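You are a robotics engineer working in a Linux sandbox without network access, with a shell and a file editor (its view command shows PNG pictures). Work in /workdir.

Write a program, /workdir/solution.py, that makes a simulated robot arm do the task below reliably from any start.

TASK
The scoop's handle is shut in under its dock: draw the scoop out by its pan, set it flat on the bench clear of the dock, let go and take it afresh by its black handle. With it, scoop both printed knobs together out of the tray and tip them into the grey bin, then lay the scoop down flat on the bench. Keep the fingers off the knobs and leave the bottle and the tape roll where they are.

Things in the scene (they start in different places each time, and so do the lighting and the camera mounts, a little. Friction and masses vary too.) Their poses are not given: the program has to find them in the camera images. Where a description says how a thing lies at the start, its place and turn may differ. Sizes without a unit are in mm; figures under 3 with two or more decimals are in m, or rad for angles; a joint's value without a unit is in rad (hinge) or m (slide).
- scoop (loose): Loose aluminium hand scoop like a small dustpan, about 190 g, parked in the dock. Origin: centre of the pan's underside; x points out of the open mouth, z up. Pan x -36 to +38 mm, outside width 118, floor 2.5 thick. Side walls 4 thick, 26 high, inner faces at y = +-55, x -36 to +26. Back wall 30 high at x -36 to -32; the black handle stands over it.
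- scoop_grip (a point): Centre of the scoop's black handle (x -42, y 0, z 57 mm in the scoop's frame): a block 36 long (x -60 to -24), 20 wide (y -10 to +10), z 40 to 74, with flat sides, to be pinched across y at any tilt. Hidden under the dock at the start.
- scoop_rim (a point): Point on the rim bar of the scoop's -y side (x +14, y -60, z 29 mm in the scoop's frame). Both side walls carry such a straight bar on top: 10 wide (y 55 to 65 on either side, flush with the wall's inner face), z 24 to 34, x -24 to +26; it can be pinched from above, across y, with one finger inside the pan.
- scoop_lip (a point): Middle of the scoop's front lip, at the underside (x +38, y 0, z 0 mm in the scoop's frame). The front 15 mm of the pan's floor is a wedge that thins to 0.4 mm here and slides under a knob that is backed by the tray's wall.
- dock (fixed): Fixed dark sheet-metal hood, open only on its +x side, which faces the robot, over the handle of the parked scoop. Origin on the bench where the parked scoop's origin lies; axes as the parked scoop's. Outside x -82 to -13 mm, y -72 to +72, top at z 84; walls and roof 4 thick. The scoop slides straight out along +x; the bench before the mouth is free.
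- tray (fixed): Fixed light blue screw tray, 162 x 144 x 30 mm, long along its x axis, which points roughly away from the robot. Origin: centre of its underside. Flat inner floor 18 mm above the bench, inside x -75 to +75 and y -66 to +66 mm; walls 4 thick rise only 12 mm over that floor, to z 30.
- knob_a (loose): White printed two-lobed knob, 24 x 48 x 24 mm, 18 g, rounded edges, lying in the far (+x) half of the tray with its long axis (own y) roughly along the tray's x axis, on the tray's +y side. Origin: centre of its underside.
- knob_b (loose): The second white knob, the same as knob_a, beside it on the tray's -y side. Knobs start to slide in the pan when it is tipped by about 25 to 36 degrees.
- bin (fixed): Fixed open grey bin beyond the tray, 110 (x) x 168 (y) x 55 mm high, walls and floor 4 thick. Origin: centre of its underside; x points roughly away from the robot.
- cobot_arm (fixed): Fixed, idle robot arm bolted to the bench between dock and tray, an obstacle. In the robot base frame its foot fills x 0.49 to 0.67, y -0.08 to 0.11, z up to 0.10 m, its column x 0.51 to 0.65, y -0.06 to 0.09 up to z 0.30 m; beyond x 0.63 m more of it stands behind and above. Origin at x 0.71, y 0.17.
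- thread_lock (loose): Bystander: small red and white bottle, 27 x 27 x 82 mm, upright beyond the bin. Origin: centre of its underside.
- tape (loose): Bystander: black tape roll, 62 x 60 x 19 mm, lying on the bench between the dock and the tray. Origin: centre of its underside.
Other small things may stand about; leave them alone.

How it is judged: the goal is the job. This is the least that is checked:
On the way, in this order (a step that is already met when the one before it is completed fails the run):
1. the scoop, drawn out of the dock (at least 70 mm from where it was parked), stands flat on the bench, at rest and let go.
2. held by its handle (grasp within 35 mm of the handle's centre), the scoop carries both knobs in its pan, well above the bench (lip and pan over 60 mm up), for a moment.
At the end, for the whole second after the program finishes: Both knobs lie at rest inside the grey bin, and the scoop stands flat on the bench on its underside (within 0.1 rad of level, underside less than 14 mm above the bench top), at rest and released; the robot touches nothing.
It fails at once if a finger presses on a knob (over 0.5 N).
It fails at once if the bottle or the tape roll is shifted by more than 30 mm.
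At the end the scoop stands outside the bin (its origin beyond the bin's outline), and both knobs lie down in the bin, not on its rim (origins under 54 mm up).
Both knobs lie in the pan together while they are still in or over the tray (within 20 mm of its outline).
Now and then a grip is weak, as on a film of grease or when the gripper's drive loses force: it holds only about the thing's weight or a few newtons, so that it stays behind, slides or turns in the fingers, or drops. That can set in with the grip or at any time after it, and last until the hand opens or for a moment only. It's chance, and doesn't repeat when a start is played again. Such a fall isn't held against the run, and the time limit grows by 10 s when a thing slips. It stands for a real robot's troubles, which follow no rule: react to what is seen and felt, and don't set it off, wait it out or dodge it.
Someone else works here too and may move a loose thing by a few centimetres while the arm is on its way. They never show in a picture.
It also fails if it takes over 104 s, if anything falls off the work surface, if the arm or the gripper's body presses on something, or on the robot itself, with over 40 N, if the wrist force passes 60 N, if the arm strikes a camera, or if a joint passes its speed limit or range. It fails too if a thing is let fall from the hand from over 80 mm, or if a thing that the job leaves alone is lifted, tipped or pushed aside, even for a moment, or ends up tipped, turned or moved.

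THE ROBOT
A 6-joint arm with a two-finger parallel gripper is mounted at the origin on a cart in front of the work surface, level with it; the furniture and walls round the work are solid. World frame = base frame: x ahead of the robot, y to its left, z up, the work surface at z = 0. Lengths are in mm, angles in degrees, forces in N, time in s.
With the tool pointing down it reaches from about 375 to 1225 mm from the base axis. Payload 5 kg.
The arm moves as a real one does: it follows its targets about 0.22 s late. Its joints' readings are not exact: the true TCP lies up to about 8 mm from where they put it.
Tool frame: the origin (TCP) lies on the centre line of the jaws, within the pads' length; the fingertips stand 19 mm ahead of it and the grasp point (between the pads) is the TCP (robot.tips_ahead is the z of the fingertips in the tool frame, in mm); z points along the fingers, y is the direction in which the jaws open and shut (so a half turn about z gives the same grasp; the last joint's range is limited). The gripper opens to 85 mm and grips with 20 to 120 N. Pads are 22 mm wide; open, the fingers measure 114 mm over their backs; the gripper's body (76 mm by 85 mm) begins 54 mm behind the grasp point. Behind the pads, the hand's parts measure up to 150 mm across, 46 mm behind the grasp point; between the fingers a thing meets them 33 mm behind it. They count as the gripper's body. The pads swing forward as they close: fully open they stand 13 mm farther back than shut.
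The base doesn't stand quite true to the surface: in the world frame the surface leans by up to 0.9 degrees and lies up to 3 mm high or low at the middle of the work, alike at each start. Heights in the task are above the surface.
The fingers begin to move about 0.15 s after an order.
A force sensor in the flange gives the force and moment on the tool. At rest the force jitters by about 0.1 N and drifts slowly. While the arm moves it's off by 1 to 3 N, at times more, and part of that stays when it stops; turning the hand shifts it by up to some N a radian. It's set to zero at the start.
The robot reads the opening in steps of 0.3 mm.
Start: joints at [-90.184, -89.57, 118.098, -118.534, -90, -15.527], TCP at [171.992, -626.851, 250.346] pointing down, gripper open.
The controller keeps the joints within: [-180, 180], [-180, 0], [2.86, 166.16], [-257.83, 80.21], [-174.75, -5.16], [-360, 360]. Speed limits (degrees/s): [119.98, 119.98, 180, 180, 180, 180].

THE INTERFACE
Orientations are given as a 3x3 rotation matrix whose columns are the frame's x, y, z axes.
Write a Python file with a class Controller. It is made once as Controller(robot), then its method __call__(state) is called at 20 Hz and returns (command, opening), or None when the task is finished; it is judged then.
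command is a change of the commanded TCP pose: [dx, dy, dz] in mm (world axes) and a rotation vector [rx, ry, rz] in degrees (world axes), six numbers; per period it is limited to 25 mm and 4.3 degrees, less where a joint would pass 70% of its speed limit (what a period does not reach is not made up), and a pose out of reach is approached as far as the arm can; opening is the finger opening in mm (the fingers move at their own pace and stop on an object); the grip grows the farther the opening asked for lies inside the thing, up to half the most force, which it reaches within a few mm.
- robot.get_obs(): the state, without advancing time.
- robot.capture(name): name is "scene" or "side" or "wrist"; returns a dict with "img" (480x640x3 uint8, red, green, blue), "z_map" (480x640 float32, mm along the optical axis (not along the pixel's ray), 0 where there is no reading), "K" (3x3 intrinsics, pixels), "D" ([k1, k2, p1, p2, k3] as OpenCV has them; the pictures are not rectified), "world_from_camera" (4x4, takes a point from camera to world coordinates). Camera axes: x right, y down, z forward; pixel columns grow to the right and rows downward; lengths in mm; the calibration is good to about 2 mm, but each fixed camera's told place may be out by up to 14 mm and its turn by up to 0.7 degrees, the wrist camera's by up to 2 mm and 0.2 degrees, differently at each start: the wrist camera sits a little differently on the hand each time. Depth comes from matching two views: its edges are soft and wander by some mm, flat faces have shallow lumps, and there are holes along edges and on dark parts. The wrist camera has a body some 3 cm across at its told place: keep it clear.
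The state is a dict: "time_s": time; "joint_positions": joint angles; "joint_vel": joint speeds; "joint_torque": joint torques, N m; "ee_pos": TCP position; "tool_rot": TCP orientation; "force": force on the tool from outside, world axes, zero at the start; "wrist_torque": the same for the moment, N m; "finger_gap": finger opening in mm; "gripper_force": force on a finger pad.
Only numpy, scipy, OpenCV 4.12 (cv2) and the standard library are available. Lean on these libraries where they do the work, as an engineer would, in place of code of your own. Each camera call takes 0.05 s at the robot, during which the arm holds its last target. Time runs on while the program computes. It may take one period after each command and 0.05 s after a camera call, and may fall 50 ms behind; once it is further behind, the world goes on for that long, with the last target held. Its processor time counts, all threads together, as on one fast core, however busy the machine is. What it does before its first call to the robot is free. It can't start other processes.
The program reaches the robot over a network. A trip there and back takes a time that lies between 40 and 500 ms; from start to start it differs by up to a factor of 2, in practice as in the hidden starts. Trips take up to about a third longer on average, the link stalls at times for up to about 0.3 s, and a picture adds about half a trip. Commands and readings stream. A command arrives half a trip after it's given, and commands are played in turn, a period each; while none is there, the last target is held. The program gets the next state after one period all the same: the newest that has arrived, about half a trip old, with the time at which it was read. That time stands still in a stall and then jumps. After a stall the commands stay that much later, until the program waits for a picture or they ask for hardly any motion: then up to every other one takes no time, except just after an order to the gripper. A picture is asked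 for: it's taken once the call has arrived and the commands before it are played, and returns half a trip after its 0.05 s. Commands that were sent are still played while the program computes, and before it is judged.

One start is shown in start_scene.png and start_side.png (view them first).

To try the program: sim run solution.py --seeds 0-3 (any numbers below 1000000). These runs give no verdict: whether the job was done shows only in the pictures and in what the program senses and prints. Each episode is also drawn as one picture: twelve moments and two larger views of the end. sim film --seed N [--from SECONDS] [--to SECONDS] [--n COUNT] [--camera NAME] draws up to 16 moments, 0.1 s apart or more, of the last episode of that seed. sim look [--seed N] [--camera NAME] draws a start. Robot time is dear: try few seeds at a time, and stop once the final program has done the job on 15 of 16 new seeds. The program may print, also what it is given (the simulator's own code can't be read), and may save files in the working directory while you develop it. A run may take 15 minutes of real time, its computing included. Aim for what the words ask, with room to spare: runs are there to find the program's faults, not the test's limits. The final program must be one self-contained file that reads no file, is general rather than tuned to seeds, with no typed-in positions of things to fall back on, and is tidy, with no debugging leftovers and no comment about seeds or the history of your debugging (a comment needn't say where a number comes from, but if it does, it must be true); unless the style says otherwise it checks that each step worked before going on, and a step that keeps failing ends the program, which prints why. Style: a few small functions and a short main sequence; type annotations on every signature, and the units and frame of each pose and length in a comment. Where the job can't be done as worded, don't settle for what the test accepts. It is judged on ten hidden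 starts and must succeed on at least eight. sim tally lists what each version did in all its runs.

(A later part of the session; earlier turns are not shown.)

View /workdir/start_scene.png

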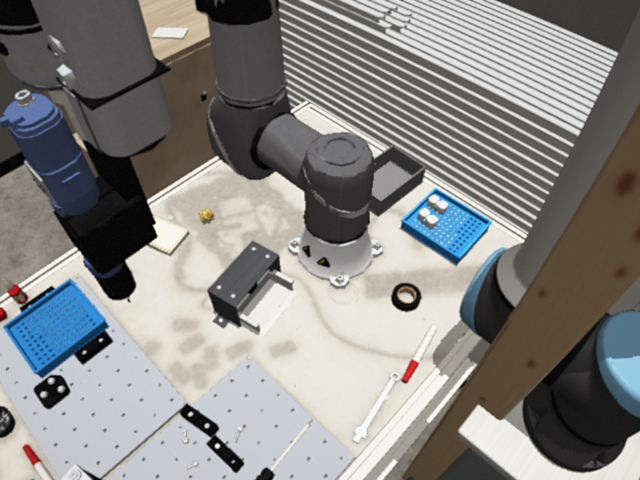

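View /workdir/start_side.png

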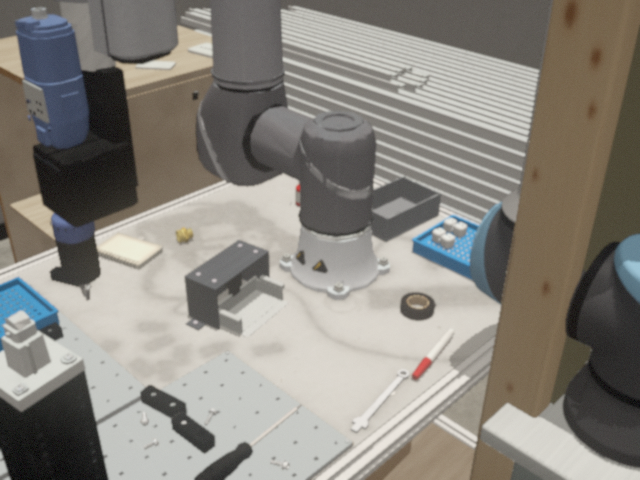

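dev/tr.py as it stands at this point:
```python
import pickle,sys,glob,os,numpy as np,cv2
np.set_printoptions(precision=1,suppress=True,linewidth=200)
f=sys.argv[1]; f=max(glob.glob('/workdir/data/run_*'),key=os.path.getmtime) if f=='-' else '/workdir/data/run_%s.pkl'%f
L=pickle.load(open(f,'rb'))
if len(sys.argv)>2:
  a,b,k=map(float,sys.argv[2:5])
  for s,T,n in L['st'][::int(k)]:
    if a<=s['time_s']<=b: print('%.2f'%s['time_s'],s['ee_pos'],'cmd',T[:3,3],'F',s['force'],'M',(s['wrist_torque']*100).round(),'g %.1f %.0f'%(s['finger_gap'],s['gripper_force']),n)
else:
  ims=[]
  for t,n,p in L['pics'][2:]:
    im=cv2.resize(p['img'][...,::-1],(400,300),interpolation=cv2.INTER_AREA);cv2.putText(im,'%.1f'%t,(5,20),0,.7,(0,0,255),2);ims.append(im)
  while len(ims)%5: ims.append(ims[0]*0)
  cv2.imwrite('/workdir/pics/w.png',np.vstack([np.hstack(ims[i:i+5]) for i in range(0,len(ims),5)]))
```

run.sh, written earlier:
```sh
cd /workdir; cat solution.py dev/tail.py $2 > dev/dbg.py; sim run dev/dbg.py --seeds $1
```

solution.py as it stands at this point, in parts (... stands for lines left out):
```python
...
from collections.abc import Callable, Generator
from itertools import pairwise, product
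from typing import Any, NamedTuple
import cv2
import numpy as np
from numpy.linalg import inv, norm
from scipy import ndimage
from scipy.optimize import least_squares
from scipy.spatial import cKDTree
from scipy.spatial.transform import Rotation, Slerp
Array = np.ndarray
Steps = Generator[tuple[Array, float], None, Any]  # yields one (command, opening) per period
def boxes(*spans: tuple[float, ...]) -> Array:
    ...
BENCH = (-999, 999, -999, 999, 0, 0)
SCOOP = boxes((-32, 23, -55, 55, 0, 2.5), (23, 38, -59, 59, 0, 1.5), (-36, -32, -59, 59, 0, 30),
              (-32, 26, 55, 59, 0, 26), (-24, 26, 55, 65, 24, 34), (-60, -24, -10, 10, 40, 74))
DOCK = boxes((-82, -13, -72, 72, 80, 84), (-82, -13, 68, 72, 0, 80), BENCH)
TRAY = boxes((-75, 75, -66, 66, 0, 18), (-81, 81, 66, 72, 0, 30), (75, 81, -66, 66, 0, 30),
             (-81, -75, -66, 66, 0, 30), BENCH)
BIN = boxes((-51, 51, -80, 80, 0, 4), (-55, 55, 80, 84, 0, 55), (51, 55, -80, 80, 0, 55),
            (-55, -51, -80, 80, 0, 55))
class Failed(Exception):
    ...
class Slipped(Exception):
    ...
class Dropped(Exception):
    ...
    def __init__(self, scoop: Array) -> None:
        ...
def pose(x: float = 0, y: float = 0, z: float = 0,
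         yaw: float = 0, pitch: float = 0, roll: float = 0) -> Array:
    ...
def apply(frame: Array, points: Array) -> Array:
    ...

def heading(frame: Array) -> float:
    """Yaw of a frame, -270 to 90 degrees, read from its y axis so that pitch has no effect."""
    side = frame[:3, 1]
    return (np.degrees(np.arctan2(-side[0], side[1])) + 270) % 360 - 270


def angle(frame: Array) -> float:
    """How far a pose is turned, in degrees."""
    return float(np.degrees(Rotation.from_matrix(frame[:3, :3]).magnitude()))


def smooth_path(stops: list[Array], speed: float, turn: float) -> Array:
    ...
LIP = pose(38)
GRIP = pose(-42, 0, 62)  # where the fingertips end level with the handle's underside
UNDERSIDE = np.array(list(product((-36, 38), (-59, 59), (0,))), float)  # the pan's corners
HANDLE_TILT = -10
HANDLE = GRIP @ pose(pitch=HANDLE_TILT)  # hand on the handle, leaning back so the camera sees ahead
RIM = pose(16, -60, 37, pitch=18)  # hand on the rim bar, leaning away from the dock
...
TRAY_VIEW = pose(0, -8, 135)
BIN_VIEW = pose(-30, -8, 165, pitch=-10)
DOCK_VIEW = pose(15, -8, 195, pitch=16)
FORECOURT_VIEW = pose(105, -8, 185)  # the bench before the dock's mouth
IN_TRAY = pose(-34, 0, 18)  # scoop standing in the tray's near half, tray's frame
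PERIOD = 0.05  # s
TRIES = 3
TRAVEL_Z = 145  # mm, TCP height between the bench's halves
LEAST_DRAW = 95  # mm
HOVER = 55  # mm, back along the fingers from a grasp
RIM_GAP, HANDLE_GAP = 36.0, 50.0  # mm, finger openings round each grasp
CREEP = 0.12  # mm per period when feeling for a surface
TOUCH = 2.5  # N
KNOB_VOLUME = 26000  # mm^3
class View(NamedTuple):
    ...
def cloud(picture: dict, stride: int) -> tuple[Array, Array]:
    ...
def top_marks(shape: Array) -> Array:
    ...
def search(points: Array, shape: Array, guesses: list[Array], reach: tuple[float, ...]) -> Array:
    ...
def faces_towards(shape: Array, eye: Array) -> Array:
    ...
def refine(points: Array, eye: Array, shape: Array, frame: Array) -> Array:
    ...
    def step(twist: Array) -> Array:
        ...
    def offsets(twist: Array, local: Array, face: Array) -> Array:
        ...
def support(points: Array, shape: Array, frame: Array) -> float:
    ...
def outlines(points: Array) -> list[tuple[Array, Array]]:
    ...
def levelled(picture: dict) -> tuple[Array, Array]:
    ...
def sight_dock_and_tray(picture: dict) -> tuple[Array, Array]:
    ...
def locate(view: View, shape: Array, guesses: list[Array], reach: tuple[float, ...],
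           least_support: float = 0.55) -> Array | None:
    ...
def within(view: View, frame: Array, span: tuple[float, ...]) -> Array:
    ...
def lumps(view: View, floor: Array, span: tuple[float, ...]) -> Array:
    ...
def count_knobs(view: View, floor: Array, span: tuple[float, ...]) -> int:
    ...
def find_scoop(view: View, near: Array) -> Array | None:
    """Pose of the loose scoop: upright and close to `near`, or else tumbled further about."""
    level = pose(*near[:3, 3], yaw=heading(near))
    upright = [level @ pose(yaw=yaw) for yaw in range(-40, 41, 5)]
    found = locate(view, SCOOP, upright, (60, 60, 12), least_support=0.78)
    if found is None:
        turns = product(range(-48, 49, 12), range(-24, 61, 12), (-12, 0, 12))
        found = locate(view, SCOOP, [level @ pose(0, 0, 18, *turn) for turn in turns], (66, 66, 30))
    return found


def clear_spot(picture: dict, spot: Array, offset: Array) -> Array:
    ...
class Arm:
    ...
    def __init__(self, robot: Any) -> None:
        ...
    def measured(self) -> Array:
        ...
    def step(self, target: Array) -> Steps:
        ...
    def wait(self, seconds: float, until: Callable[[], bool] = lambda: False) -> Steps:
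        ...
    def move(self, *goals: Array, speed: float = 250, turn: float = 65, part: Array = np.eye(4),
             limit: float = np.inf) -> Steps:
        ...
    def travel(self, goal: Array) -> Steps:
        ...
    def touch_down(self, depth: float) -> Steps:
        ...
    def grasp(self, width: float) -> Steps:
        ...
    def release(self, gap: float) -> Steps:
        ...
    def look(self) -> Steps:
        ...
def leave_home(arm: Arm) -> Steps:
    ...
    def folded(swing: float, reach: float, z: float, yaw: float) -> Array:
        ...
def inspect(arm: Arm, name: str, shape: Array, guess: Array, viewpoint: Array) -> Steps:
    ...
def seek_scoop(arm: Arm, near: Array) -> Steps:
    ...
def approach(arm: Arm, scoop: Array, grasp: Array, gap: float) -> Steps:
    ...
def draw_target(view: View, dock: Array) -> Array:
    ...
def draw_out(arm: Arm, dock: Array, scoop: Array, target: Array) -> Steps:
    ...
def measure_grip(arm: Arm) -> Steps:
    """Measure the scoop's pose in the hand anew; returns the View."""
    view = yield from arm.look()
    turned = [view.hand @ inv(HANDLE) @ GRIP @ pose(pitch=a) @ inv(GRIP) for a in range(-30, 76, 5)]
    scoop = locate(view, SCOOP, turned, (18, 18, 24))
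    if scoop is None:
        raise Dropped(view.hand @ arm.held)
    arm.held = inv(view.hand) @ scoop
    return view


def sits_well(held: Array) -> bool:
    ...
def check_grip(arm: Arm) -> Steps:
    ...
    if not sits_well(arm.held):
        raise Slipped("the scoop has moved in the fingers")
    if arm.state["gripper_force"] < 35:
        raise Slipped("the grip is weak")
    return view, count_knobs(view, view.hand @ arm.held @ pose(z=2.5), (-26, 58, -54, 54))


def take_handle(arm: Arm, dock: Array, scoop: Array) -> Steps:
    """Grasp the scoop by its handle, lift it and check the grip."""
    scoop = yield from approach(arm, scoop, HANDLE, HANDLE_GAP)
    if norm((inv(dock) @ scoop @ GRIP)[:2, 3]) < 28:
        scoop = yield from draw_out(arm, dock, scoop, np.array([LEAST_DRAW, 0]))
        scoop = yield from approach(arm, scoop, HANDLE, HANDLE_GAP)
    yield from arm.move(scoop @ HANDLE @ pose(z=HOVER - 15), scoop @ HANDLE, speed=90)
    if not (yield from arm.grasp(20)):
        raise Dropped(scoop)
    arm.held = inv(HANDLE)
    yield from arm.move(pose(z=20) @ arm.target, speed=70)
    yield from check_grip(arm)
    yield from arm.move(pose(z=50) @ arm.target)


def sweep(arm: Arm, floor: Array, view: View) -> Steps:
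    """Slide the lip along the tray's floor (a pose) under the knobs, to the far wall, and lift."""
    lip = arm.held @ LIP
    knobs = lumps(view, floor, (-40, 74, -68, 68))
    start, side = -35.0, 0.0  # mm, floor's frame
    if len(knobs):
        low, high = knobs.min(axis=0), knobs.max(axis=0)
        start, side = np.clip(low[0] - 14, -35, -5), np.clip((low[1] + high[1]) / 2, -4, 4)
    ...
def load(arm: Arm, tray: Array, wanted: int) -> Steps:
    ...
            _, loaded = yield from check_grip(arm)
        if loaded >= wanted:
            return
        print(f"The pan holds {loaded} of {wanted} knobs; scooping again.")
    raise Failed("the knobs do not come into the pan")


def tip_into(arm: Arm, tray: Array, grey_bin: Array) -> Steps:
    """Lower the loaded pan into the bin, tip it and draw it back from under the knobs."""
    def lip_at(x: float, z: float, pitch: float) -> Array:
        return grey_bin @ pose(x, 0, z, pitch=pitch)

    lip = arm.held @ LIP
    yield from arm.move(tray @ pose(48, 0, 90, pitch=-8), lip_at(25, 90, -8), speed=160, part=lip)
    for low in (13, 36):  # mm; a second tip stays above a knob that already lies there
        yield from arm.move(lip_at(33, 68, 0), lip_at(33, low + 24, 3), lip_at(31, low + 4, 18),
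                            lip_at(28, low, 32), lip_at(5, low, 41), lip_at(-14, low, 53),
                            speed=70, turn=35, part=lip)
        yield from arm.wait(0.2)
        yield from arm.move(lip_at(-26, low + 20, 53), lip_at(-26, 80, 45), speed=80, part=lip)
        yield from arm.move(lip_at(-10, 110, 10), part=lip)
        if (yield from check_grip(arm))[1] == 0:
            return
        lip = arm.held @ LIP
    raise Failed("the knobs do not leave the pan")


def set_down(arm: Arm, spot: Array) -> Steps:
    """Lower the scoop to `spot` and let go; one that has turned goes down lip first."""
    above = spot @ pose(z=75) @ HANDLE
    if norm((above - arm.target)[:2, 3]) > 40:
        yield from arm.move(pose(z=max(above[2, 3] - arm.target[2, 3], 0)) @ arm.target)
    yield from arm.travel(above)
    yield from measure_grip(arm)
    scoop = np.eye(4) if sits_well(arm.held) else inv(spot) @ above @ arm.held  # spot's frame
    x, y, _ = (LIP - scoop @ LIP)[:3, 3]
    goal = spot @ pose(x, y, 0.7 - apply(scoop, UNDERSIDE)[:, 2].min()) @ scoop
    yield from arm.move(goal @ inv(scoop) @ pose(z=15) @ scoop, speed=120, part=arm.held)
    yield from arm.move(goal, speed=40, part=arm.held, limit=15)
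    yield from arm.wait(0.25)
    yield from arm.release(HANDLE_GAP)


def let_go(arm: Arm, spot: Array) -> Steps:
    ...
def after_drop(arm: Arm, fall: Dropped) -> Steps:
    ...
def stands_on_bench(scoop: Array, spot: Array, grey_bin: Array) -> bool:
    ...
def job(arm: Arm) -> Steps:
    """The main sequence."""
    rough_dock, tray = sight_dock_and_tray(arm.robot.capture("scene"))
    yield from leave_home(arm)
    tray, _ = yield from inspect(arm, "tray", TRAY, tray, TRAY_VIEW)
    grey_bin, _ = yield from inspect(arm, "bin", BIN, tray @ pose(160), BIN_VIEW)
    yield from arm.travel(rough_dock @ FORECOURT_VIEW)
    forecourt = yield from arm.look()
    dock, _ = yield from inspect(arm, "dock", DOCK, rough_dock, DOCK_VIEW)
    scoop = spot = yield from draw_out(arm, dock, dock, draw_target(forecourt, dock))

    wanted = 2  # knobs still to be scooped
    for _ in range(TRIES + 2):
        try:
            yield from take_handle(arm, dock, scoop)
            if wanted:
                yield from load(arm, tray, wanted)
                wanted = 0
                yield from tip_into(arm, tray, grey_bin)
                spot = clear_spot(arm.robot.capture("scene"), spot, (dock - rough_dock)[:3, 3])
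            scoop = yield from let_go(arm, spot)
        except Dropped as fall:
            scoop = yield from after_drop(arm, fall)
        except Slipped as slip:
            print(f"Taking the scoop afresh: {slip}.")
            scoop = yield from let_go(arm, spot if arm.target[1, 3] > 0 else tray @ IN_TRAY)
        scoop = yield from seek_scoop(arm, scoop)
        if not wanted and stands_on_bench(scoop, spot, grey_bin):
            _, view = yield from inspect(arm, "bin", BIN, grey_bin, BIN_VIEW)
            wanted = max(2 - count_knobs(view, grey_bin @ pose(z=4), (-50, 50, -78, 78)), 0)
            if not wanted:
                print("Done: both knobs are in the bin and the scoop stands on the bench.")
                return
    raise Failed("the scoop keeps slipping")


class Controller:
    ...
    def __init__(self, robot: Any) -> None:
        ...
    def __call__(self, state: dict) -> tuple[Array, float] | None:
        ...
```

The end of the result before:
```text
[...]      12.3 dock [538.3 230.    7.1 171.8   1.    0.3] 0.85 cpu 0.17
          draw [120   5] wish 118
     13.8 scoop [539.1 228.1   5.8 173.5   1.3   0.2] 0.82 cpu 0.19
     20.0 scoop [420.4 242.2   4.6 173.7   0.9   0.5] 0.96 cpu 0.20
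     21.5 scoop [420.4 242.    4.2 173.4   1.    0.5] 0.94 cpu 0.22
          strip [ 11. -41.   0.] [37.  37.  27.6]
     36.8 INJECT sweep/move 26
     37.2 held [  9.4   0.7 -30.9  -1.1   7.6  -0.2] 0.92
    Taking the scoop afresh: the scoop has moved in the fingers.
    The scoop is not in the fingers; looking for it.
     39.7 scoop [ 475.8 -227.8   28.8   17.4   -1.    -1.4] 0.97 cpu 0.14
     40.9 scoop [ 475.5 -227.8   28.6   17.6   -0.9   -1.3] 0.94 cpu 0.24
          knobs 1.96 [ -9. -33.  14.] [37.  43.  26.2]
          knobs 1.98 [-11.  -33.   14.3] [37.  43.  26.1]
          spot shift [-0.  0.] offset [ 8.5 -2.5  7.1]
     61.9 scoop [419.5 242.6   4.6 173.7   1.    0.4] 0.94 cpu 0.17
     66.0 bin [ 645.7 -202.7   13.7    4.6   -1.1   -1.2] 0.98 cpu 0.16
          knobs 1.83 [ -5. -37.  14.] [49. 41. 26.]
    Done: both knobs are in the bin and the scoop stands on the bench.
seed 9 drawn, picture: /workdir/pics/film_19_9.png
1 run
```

```bash
cd /workdir; sim film --seed 8 --from 40.5 --to 54 --n 16 --camera wrist; sim film --seed 0 --from 67 --to 75 --n 12 --camera side; cd dev; python3 tr.py 219056283 36 42 2
```

View /workdir/pics/film_17_0.png

View /workdir/pics/film_18_8.png

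```text
picture: /workdir/pics/part_1_8.png
picture: /workdir/pics/part_2_0.png
36.02 [ 461.7 -228.3   97. ] cmd [ 448.1 -228.9  100.4] F [-1.7  3.3 -2.2] M [ 2. 26. -3.] g 18.9 59 load/sweep/sweep/move
36.12 [ 460.2 -228.3   97. ] cmd [ 443.5 -229.1  102.6] F [-0.9  3.2 -2.1] M [ 1. 30. -4.] g 18.9 59 load/sweep/sweep/move
36.23 [ 457.3 -228.5   97.3] cmd [ 438.3 -229.4  104. ] F [-1.3  3.  -2.3] M [ 1. 40. -3.] g 18.9 59 load/sweep/sweep/move
36.33 [ 453.3 -228.6   98.3] cmd [ 434.2 -229.5  107.9] F [-1.5  3.5 -2.3] M [-0. 53. -4.] g 18.9 59 load/sweep/sweep/move
36.43 [ 449.1 -228.8   99.9] cmd [ 429.4 -229.7  111.4] F [-1.   2.3 -2.2] M [ 1. 63. -3.] g 18.9 59 load/sweep/sweep/move
36.45 [ 448.4 -228.9  100.1] cmd [ 424.7 -229.9  114.6] F [-1.8  2.4 -2.2] M [-0. 65. -4.] g 18.9 59 load/sweep/sweep/move
36.62 [ 440.2 -229.1  103.5] cmd [ 421.3 -230.   116.9] F [-1.8  2.8 -2.9] M [-1. 86. -4.] g 18.9 59 load/sweep/sweep/move
36.73 [ 435.8 -229.4  106.6] cmd [ 419.3 -230.1  118.3] F [-1.9  2.9 -1.9] M [-2. 90. -4.] g 18.9 59 load/sweep/sweep/move
36.83 [ 433.2 -229.5  108.5] cmd [ 418.7 -230.1  118.7] F [-1.   2.7 -1.8] M [-1. 87. -5.] g 18.9 59 load/sweep/sweep/move
36.92 [ 429.8 -229.6  110.9] cmd [ 418.7 -230.1  118.7] F [-1.1  2.8 -1.8] M [-1. 88. -4.] g 18.9 59 load/check_grip/measure_grip/look/wait
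37.03 [ 425.8 -229.7  113.7] cmd [ 418.7 -230.1  118.7] F [-1.4  3.  -2. ] M [-2. 89. -4.] g 18.9 59 load/check_grip/measure_grip/look/wait
37.13 [ 422.6 -229.9  115.8] cmd [ 418.7 -230.1  118.7] F [-1.8  2.9 -1.7] M [-0. 91. -4.] g 18.9 59 load/check_grip/measure_grip/look/wait
37.67 [ 418.8 -229.8  118.7] cmd [ 417.7 -230.1  120.1] F [-14.8  26.4  28.4] M [616. 192. 188.] g 5.1 14 let_go/after_drop/release/wait
37.75 [ 418.8 -230.   118.8] cmd [ 417.7 -230.1  120.1] F [-5.1  9.1  9.3] M [155.  82.  44.] g 0.0 7 let_go/after_drop/release/wait
37.88 [ 418.7 -230.1  119. ] cmd [ 417.7 -230.1  120.1] F [-3.5  6.2  7. ] M [91. 65. 24.] g -0.0 4 let_go/after_drop/release/wait
37.98 [ 418.2 -230.1  119.5] cmd [ 417.7 -230.1  120.1] F [-0.5  3.1  0.8] M [11. 48. -1.] g 0.6 0 let_go/after_drop/release/wait
38.08 [ 417.9 -230.   119.8] cmd [ 417.7 -230.1  120.1] F [-3.5  5.7  4.5] M [69. 84. 18.] g 14.4 2 let_go/after_drop/release/wait
38.17 [ 417.8 -230.1  120. ] cmd [ 417.7 -230.1  120.1] F [-1.5  3.3 -0.1] M [-0. 65. -4.] g 29.5 0 let_go/after_drop/release/wait
38.27 [ 417.7 -230.1  120.1] cmd [ 417.7 -230.1  121.9] F [-1.6  3.1 -0.1] M [ 1. 64. -4.] g 44.6 0 seek_scoop/move
38.38 [ 417.7 -230.1  120.1] cmd [ 417.7 -230.1  130.8] F [-1.5  3.  -0.1] M [ 1. 65. -4.] g 50.1 0 seek_scoop/move
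38.47 [ 417.7 -230.1  120.1] cmd [ 417.7 -230.1  145.8] F [-1.5  3.  -0.4] M [ 0. 65. -4.] g 50.1 0 seek_scoop/move
38.57 [ 417.6 -230.   120.4] cmd [ 417.7 -230.1  161.5] F [-1.5  2.9 -0.5] M [-0. 66. -4.] g 50.1 0 seek_scoop/move
38.67 [ 417.6 -230.   123.3] cmd [ 417.7 -230.1  171.9] F [-1.5  3.2 -1. ] M [ 1. 68. -4.] g 50.1 0 seek_scoop/move
38.77 [ 417.6 -230.1  131.8] cmd [ 417.7 -230.1  175.1] F [-1.1  2.6 -0.6] M [-0. 67. -4.] g 50.1 0 seek_scoop/move
38.88 [ 417.8 -230.3  143.9] cmd [ 419.8 -230.   174. ] F [-2.   2.9 -0.7] M [ 0. 65. -3.] g 50.1 0 seek_scoop/move
38.98 [ 417.9 -230.5  156.7] cmd [ 424.8 -230.   171.4] F [-2.5  2.7  0.3] M [-0. 62. -3.] g 50.1 0 seek_scoop/move
39.06 [ 417.9 -230.5  165.1] cmd [ 432.4 -229.9  167.3] F [-2.   2.4  0.8] M [-0. 63. -3.] g 50.1 0 seek_scoop/move
39.17 [ 418.3 -230.3  170.8] cmd [ 439.9 -229.8  163.4] F [-2.1  2.7  0.6] M [ 1. 69. -3.] g 50.1 0 seek_scoop/move
39.26 [ 419.9 -230.1  172. ] cmd [ 444.5 -229.7  160.9] F [-2.6  2.8  0.1] M [ 0. 68. -3.] g 50.1 0 seek_scoop/move
39.38 [ 424.6 -230.   170.4] cmd [ 446.3 -229.7  160. ] F [-2.9  3.6  0.5] M [-0. 57. -3.] g 50.1 0 seek_scoop/move
39.47 [ 430.2 -230.   167.7] cmd [ 446.3 -229.7  160. ] F [-2.3  3.   0.7] M [-1. 36. -3.] g 50.1 0 seek_scoop/look/wait
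39.57 [ 436.5 -230.   164.7] cmd [ 446.3 -229.7  160. ] F [-0.8  3.  -0.6] M [-2. 14. -3.] g 50.1 0 seek_scoop/look/wait
39.67 [ 441.4 -229.9  162.4] cmd [ 446.3 -229.7  160. ] F [-0.9  2.8 -0.5] M [-2. -2. -3.] g 50.1 0 seek_scoop/look/wait
40.06 [ 446.2 -229.7  160.1] cmd [ 444.7 -230.5  158.8] F [-1.7  3.2 -0.3] M [-1. -3. -2.] g 50.1 0 take_handle/approach/travel/move
40.17 [ 446.3 -229.7  160. ] cmd [ 440.9 -232.5  156.1] F [-1.8  2.7 -0.1] M [-2. -3. -2.] g 50.1 0 take_handle/approach/travel/move
40.26 [ 446.3 -229.8  160. ] cmd [ 435.  -235.5  151.9] F [-1.8  2.6 -0.4] M [-1. -5. -2.] g 50.1 0 take_handle/approach/travel/move
40.33 [ 446.  -229.9  159.8] cmd [ 429.1 -238.4  147.7] F [-1.7  2.9 -0.1] M [-0. -7. -2.] g 50.1 0 take_handle/approach/travel/move
40.47 [ 443.7 -231.1  158.1] cmd [ 425.3 -240.3  145.1] F [-0.8  2.9  0.1] M [ 0. -5. -3.] g 50.1 0 take_handle/approach/travel/move
40.56 [ 440.3 -232.9  155.7] cmd [ 423.8 -241.1  144. ] F [-0.4  4.2 -0.4] M [-0.  1. -4.] g 50.1 0 take_handle/approach/travel/move
40.67 [ 434.8 -235.6  151.7] cmd [ 423.8 -241.1  144. ] F [-1.2  2.3 -0.7] M [-4. 18. -3.] g 50.1 0 take_handle/approach/look/wait
40.73 [ 431.5 -237.1  149.3] cmd [ 423.8 -241.1  144. ] F [-1.7  2.7 -0.7] M [-7. 28. -4.] g 50.1 0 take_handle/approach/look/wait
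40.87 [ 426.7 -239.5  145.9] cmd [ 423.8 -241.1  144. ] F [-2.6  3.2 -0.6] M [-10.  39.  -5.] g 50.1 0 take_handle/approach/look/wait
41.34 [ 423.8 -241.1  144. ] cmd [ 424.1 -241.1  142.1] F [-1.7  3.1 -0.2] M [-8. 37. -5.] g 50.1 0 take_handle/move
41.44 [ 423.8 -241.1  144. ] cmd [ 425.  -241.   137.7] F [-2.   3.3  0.1] M [-9. 37. -6.] g 50.1 0 take_handle/move
41.53 [ 423.8 -241.1  144. ] cmd [ 426.3 -240.9  130.7] F [-1.8  3.2 -0.1] M [-8. 37. -5.] g 50.1 0 take_handle/move
41.65 [ 424.  -241.1  143.1] cmd [ 428.  -240.7  121.9] F [-1.7  3.5  0.2] M [-8. 38. -5.] g 50.1 0 take_handle/move
41.75 [ 424.5 -241.2  140.6] cmd [ 429.7 -240.4  113. ] F [-2.9  3.2  0.2] M [-8. 37. -5.] g 50.1 0 take_handle/move
41.85 [ 425.4 -241.1  136. ] cmd [ 431.4 -240.   104.2] F [-1.7  2.9  0.8] M [-8. 37. -4.] g 50.1 0 take_handle/move
41.94 [ 426.6 -241.   130. ] cmd [ 432.8 -239.8   97. ] F [-2.5  2.8  0.1] M [-8. 36. -4.] g 50.1 0 take_handle/move
```

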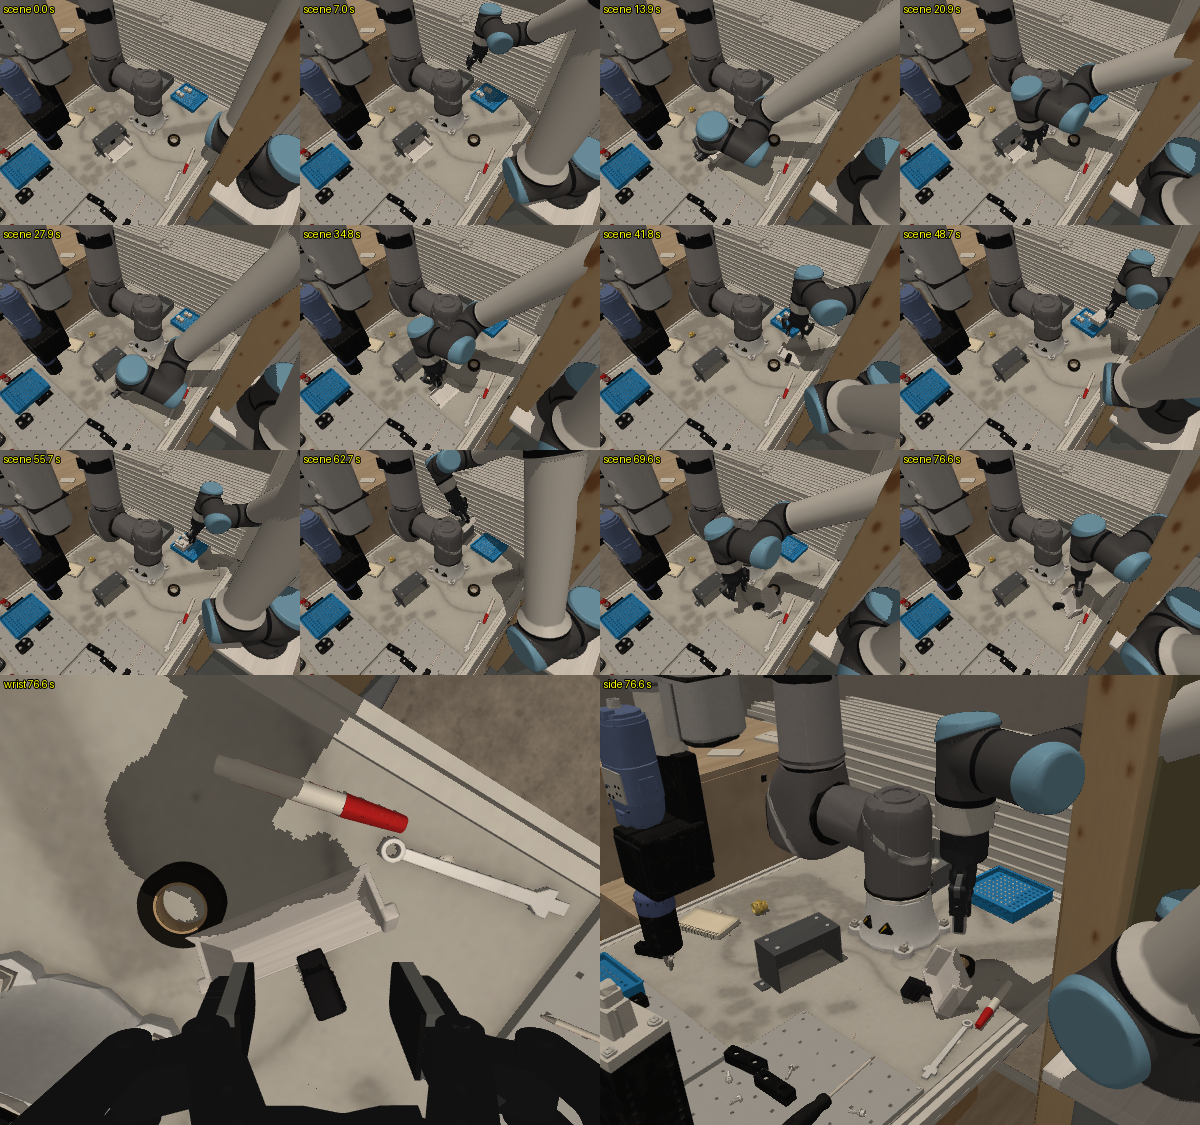

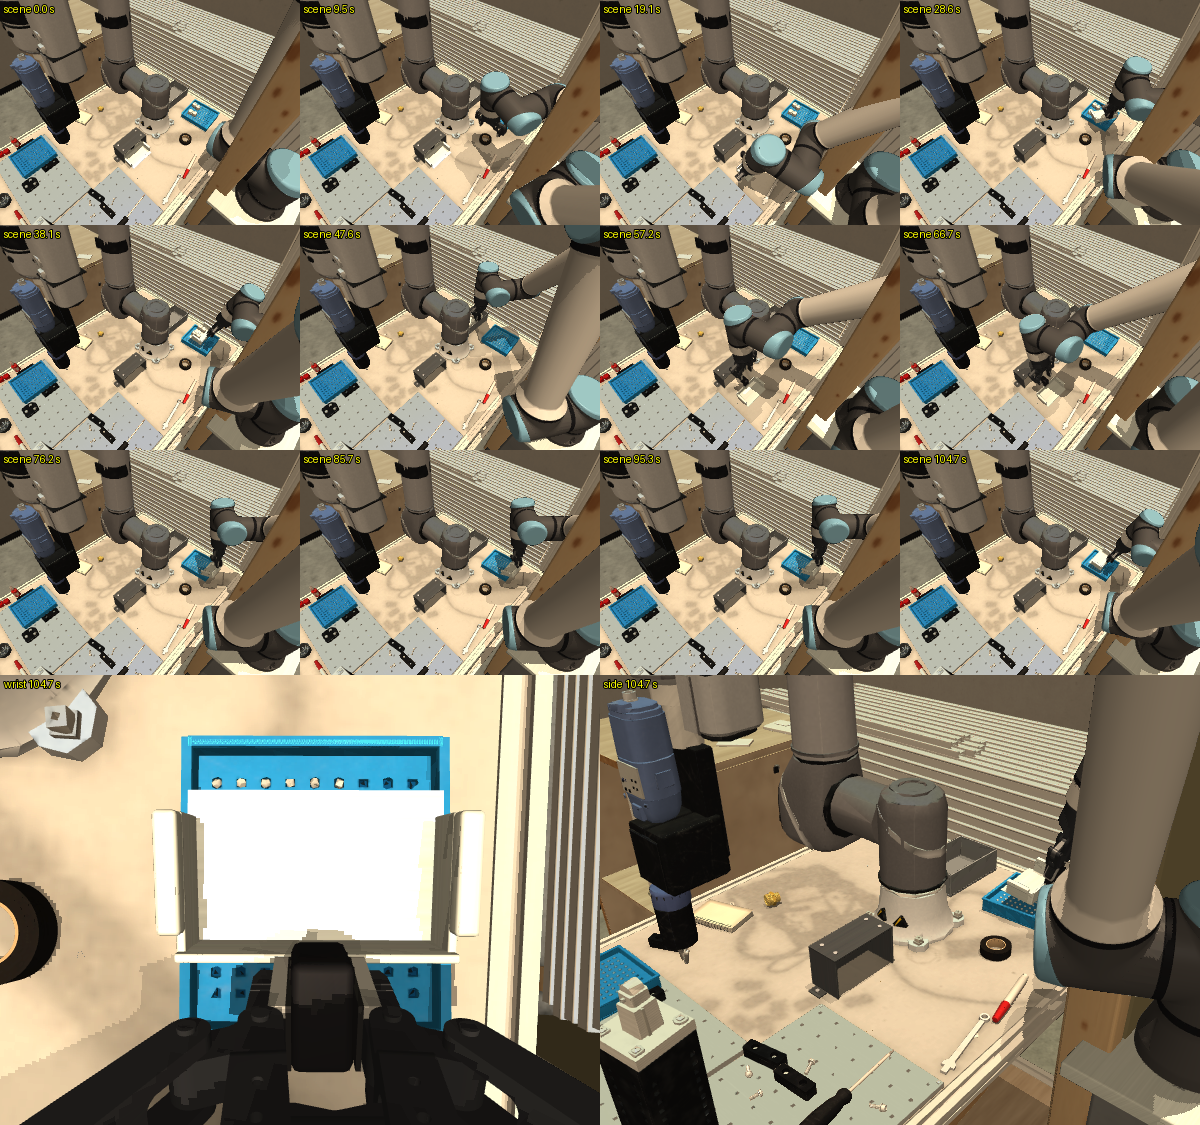

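```bash
cd /workdir; python3 - <<'E'
s=open('solution.py').read()
def rep(a,b):
    global s
    assert a in s,a
    s=s.replace(a,b)
def between(a,b,new):
    global s
    s=s[:s.index(a)]+new+s[s.index(b):]
rep("range(-24, 61, 12), (-12, 0, 12))","range(-60, 61, 12), (-12, 0, 12))")
rep("for a in range(-30, 76, 5)]","for a in range(-60, 76, 5)]")
rep("def angle(frame",'''def dip(frame: Array) -> float:
    """How far a frame's x axis points below the level, in degrees."""
    return float(np.degrees(np.arcsin(-frame[2, 0])))


def angle(frame''')
between("def take_handle","def sweep",'''def take_handle(arm: Arm, dock: Array, scoop: Array) -> Steps:
    """Grasp the scoop by its handle, check the grip and lift; returns the knobs in the pan."""
    grasp = HANDLE @ pose(pitch=max(-10 - dip(scoop), 0))  # steeper on a scoop lying on its back
    scoop = yield from approach(arm, scoop, grasp, HANDLE_GAP)
    if norm((inv(dock) @ scoop @ GRIP)[:2, 3]) < 28:
        scoop = yield from draw_out(arm, dock, scoop, np.array([LEAST_DRAW, 0]))
        scoop = yield from approach(arm, scoop, grasp, HANDLE_GAP)
    yield from arm.move(scoop @ grasp @ pose(z=HOVER - 15), scoop @ grasp, speed=90)
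    if not (yield from arm.grasp(20)):
        raise Dropped(scoop)
    arm.held = inv(grasp)
    yield from arm.move(pose(z=20) @ arm.target, speed=70)
    _, loaded = yield from check_grip(arm)
    yield from arm.move(pose(z=50) @ arm.target)
    return loaded


''')
rep('''def tip_into(arm: Arm, tray: Array, grey_bin: Array) -> Steps:
    """Lower the loaded pan into the bin, tip it and draw it back from under the knobs."""''','''def tip_into(arm: Arm, grey_bin: Array, empty: bool) -> Steps:
    """Lower the loaded pan into the bin, tip it and draw it back from under the knobs."""''')
rep('''    yield from arm.move(tray @ pose(48, 0, 90, pitch=-8), lip_at(25, 90, -8), speed=160, part=lip)
    for low in (13, 36):  # mm; a second tip stays above a knob that already lies there
''','''    x, y, _ = (inv(grey_bin) @ arm.target @ lip)[:3, 3]
    yield from arm.move(grey_bin @ pose(x, y, 90, pitch=-8), lip_at(25, 90, -8), speed=160, part=lip)
    for low in (13 if empty else 36, 36):  # mm; the lip stays above a knob that already lies there
''')
between("    scoop = np.eye(4) if sits_well","    x, y, _ = (LIP - scoop",'''    scoop = np.eye(4)  # its attitude on the way down, spot's frame
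    if not sits_well(arm.held):
        turned = HANDLE @ arm.held
        scoop = pose(pitch=np.clip(-dip(turned), 0, 35)) @ turned
''')
rep('''one that has turned goes down lip first."""''','''one that has turned goes down edge first."""''')
rep('''    wanted = 2  # knobs still to be scooped
''','''    wanted, empty = 2, True  # knobs still to be scooped; whether the bin has had none yet
''')
rep('''            yield from take_handle(arm, dock, scoop)
            if wanted:
                yield from load(arm, tray, wanted)
                wanted = 0
                yield from tip_into(arm, tray, grey_bin)
''','''            loaded = yield from take_handle(arm, dock, scoop)
            if wanted:
                yield from load(arm, tray, wanted)
            if wanted or loaded:
                tipping, wanted, empty = tip_into(arm, grey_bin, empty), 0, False
                yield from tipping
''')
open('solution.py','w').write(s)
E
rm data/run_*; sh dev/run.sh 0 dev/i1.py | grep -v "^ *\(knobs\|strip\)"; sh dev/run.sh 8 dev/i2.py
```

```text
seed 0: ran (83.29 s, 1.97 s of it while the program computed)
  peaks (forces smoothed over 0.04 s; joint_speed as a share of its limit): {'wrist_N': 38.93, 'joint_speed': 0.54}
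  printed:
    /workdir/data/run_219269686.pkl
      5.2 tray [ 494.2 -239.9   10.    -6.    -1.1   -0.8] 0.84 cpu 0.17
      6.8 bin [ 688.5 -214.3   13.3    2.4   -1.    -1. ] 1.00 cpu 0.18
     12.2 dock [589.  244.1   7.2 174.1   1.2   0.6] 0.93 cpu 0.15
          draw [160  15] wish 169
     13.6 scoop [584.1 249.5   6.4 172.3   1.3   0.4] 0.86 cpu 0.19
     16.0 INJECT draw_out/move 25
     20.6 scoop None 0.36 cpu 0.22
     20.6 scoop None 0.50 cpu 0.87
     22.4 scoop [573.9 249.3   6.4 172.4   1.2   0.7] 0.86 cpu 0.19
    The scoop stayed behind; drawing it again.
     23.9 scoop [572.9 251.3   6.2 172.    1.3   0.4] 0.88 cpu 0.19
     30.8 scoop [430.2 245.    3.8 172.4   1.2   0.6] 0.94 cpu 0.20
     32.4 scoop [429.9 244.8   3.3 172.2   1.2   0.7] 0.94 cpu 0.19
     35.4 held [-0.1 -0.9 -4.2  0.2 10.3  0.2] 0.94
    Taking the scoop afresh: the scoop has moved in the fingers.
     36.6 held [-1.9 -0.9 -3.9  0.4 10.1  0.2] 0.94
     40.5 scoop [429.5 245.    3.8 172.6   1.2   0.7] 0.93 cpu 0.19
     41.7 scoop [429.1 244.9   3.2 172.3   1.3   0.7] 0.94 cpu 0.18
     47.3 INJECT load/travel 26
    The scoop is not in the fingers; looking for it.
     50.3 scoop [368.9 -45.9   6.  -85.1  -1.2   1.1] 0.86 cpu 0.18
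     51.7 scoop [369.3 -45.2   6.3 -84.5  -1.    1.3] 0.94 cpu 0.19
     64.6 held [-1.1 -0.8 -3.7  0.2  2.4  0.1] 0.96
     71.9 held [-0.8 -1.  -3.7  0.4  2.4  0.2] 0.96
          spot shift [-0. -0.] offset [14.3  5.6  7.2]
     74.9 INJECT set_down/travel 26
    The scoop is not in the fingers; looking for it.
     78.2 scoop [ 358.9  -25.3    6.4 -113.1   -0.7    1.4] 0.92 cpu 0.19
     81.5 bin [ 688.7 -213.5   13.4    2.5   -1.    -0.9] 1.00 cpu 0.10
    Done: both knobs are in the bin and the scoop stands on the bench.
seed 0 drawn, picture: /workdir/pics/film_20_0.png
1 run
seed 8: stopped at 104.01 s: out of time (104.01 s, 1.13 s of it while the program computed)
  peaks (forces smoothed over 0.04 s; joint_speed as a share of its limit): {'wrist_N': 9.32, 'joint_speed': 0.56}
  printed:
    /workdir/data/run_219415417.pkl
      5.4 tray [ 432.7 -195.8    8.1    2.8   -0.9   -1.2] 0.91 cpu 0.21
          knobs 1.99 [ 13. -43.   0.] [69.  39.  26.6]
      6.9 bin [ 643.1 -204.1   12.5   -2.    -1.1   -1.1] 0.93 cpu 0.20
     12.3 dock [511.8 215.1   5.8 179.4   1.2   0.5] 1.00 cpu 0.14
          draw [95  0] wish 92
     13.7 scoop [511.6 218.6   4.8 179.3   1.3   0.2] 0.85 cpu 0.20
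     19.8 scoop [418.3 215.1   3.7 179.4   1.    0.6] 0.94 cpu 0.18
     21.5 scoop [418.2 214.7   3.2 179.    1.1   0.6] 0.96 cpu 0.13
          strip [ 11.  -39.   15.2] [37.  37.  26.5]
          knobs 1.99 [ -7. -41.  14.] [39.  39.  26.2]
     40.6 INJECT tip_into 26
    The scoop is not in the fingers; looking for it.
     43.9 scoop [ 640.  -204.3   20.8   -3.1    5.8   -1.2] 0.94 cpu 0.14
     44.9 scoop [ 639.8 -204.3   20.8   -3.5    5.8   -1.2] 0.93 cpu 0.20
          knobs 2.24 [  5. -41.   0.] [57.  47.  33.2]
          spot shift [ 0. -0.] offset [-7.2  4.3  5.8]
     62.5 scoop [417.9 215.2   3.8 179.7   1.2   0.6] 0.93 cpu 0.16
     66.6 bin [ 643.7 -203.4   12.3   -1.8   -1.1   -1.1] 1.00 cpu 0.17
          knobs 1.08 [ 27. -43.   0.] [ 49.  -17.   48.9]
     70.6 scoop [417.5 215.2   3.3 179.2   1.2   0.6] 0.93 cpu 0.19
    The pan holds 0 of 1 knobs; scooping again.
    The pan holds 0 of 1 knobs; scooping again.
seed 8 drawn, picture: /workdir/pics/film_21_8.png
1 run
```

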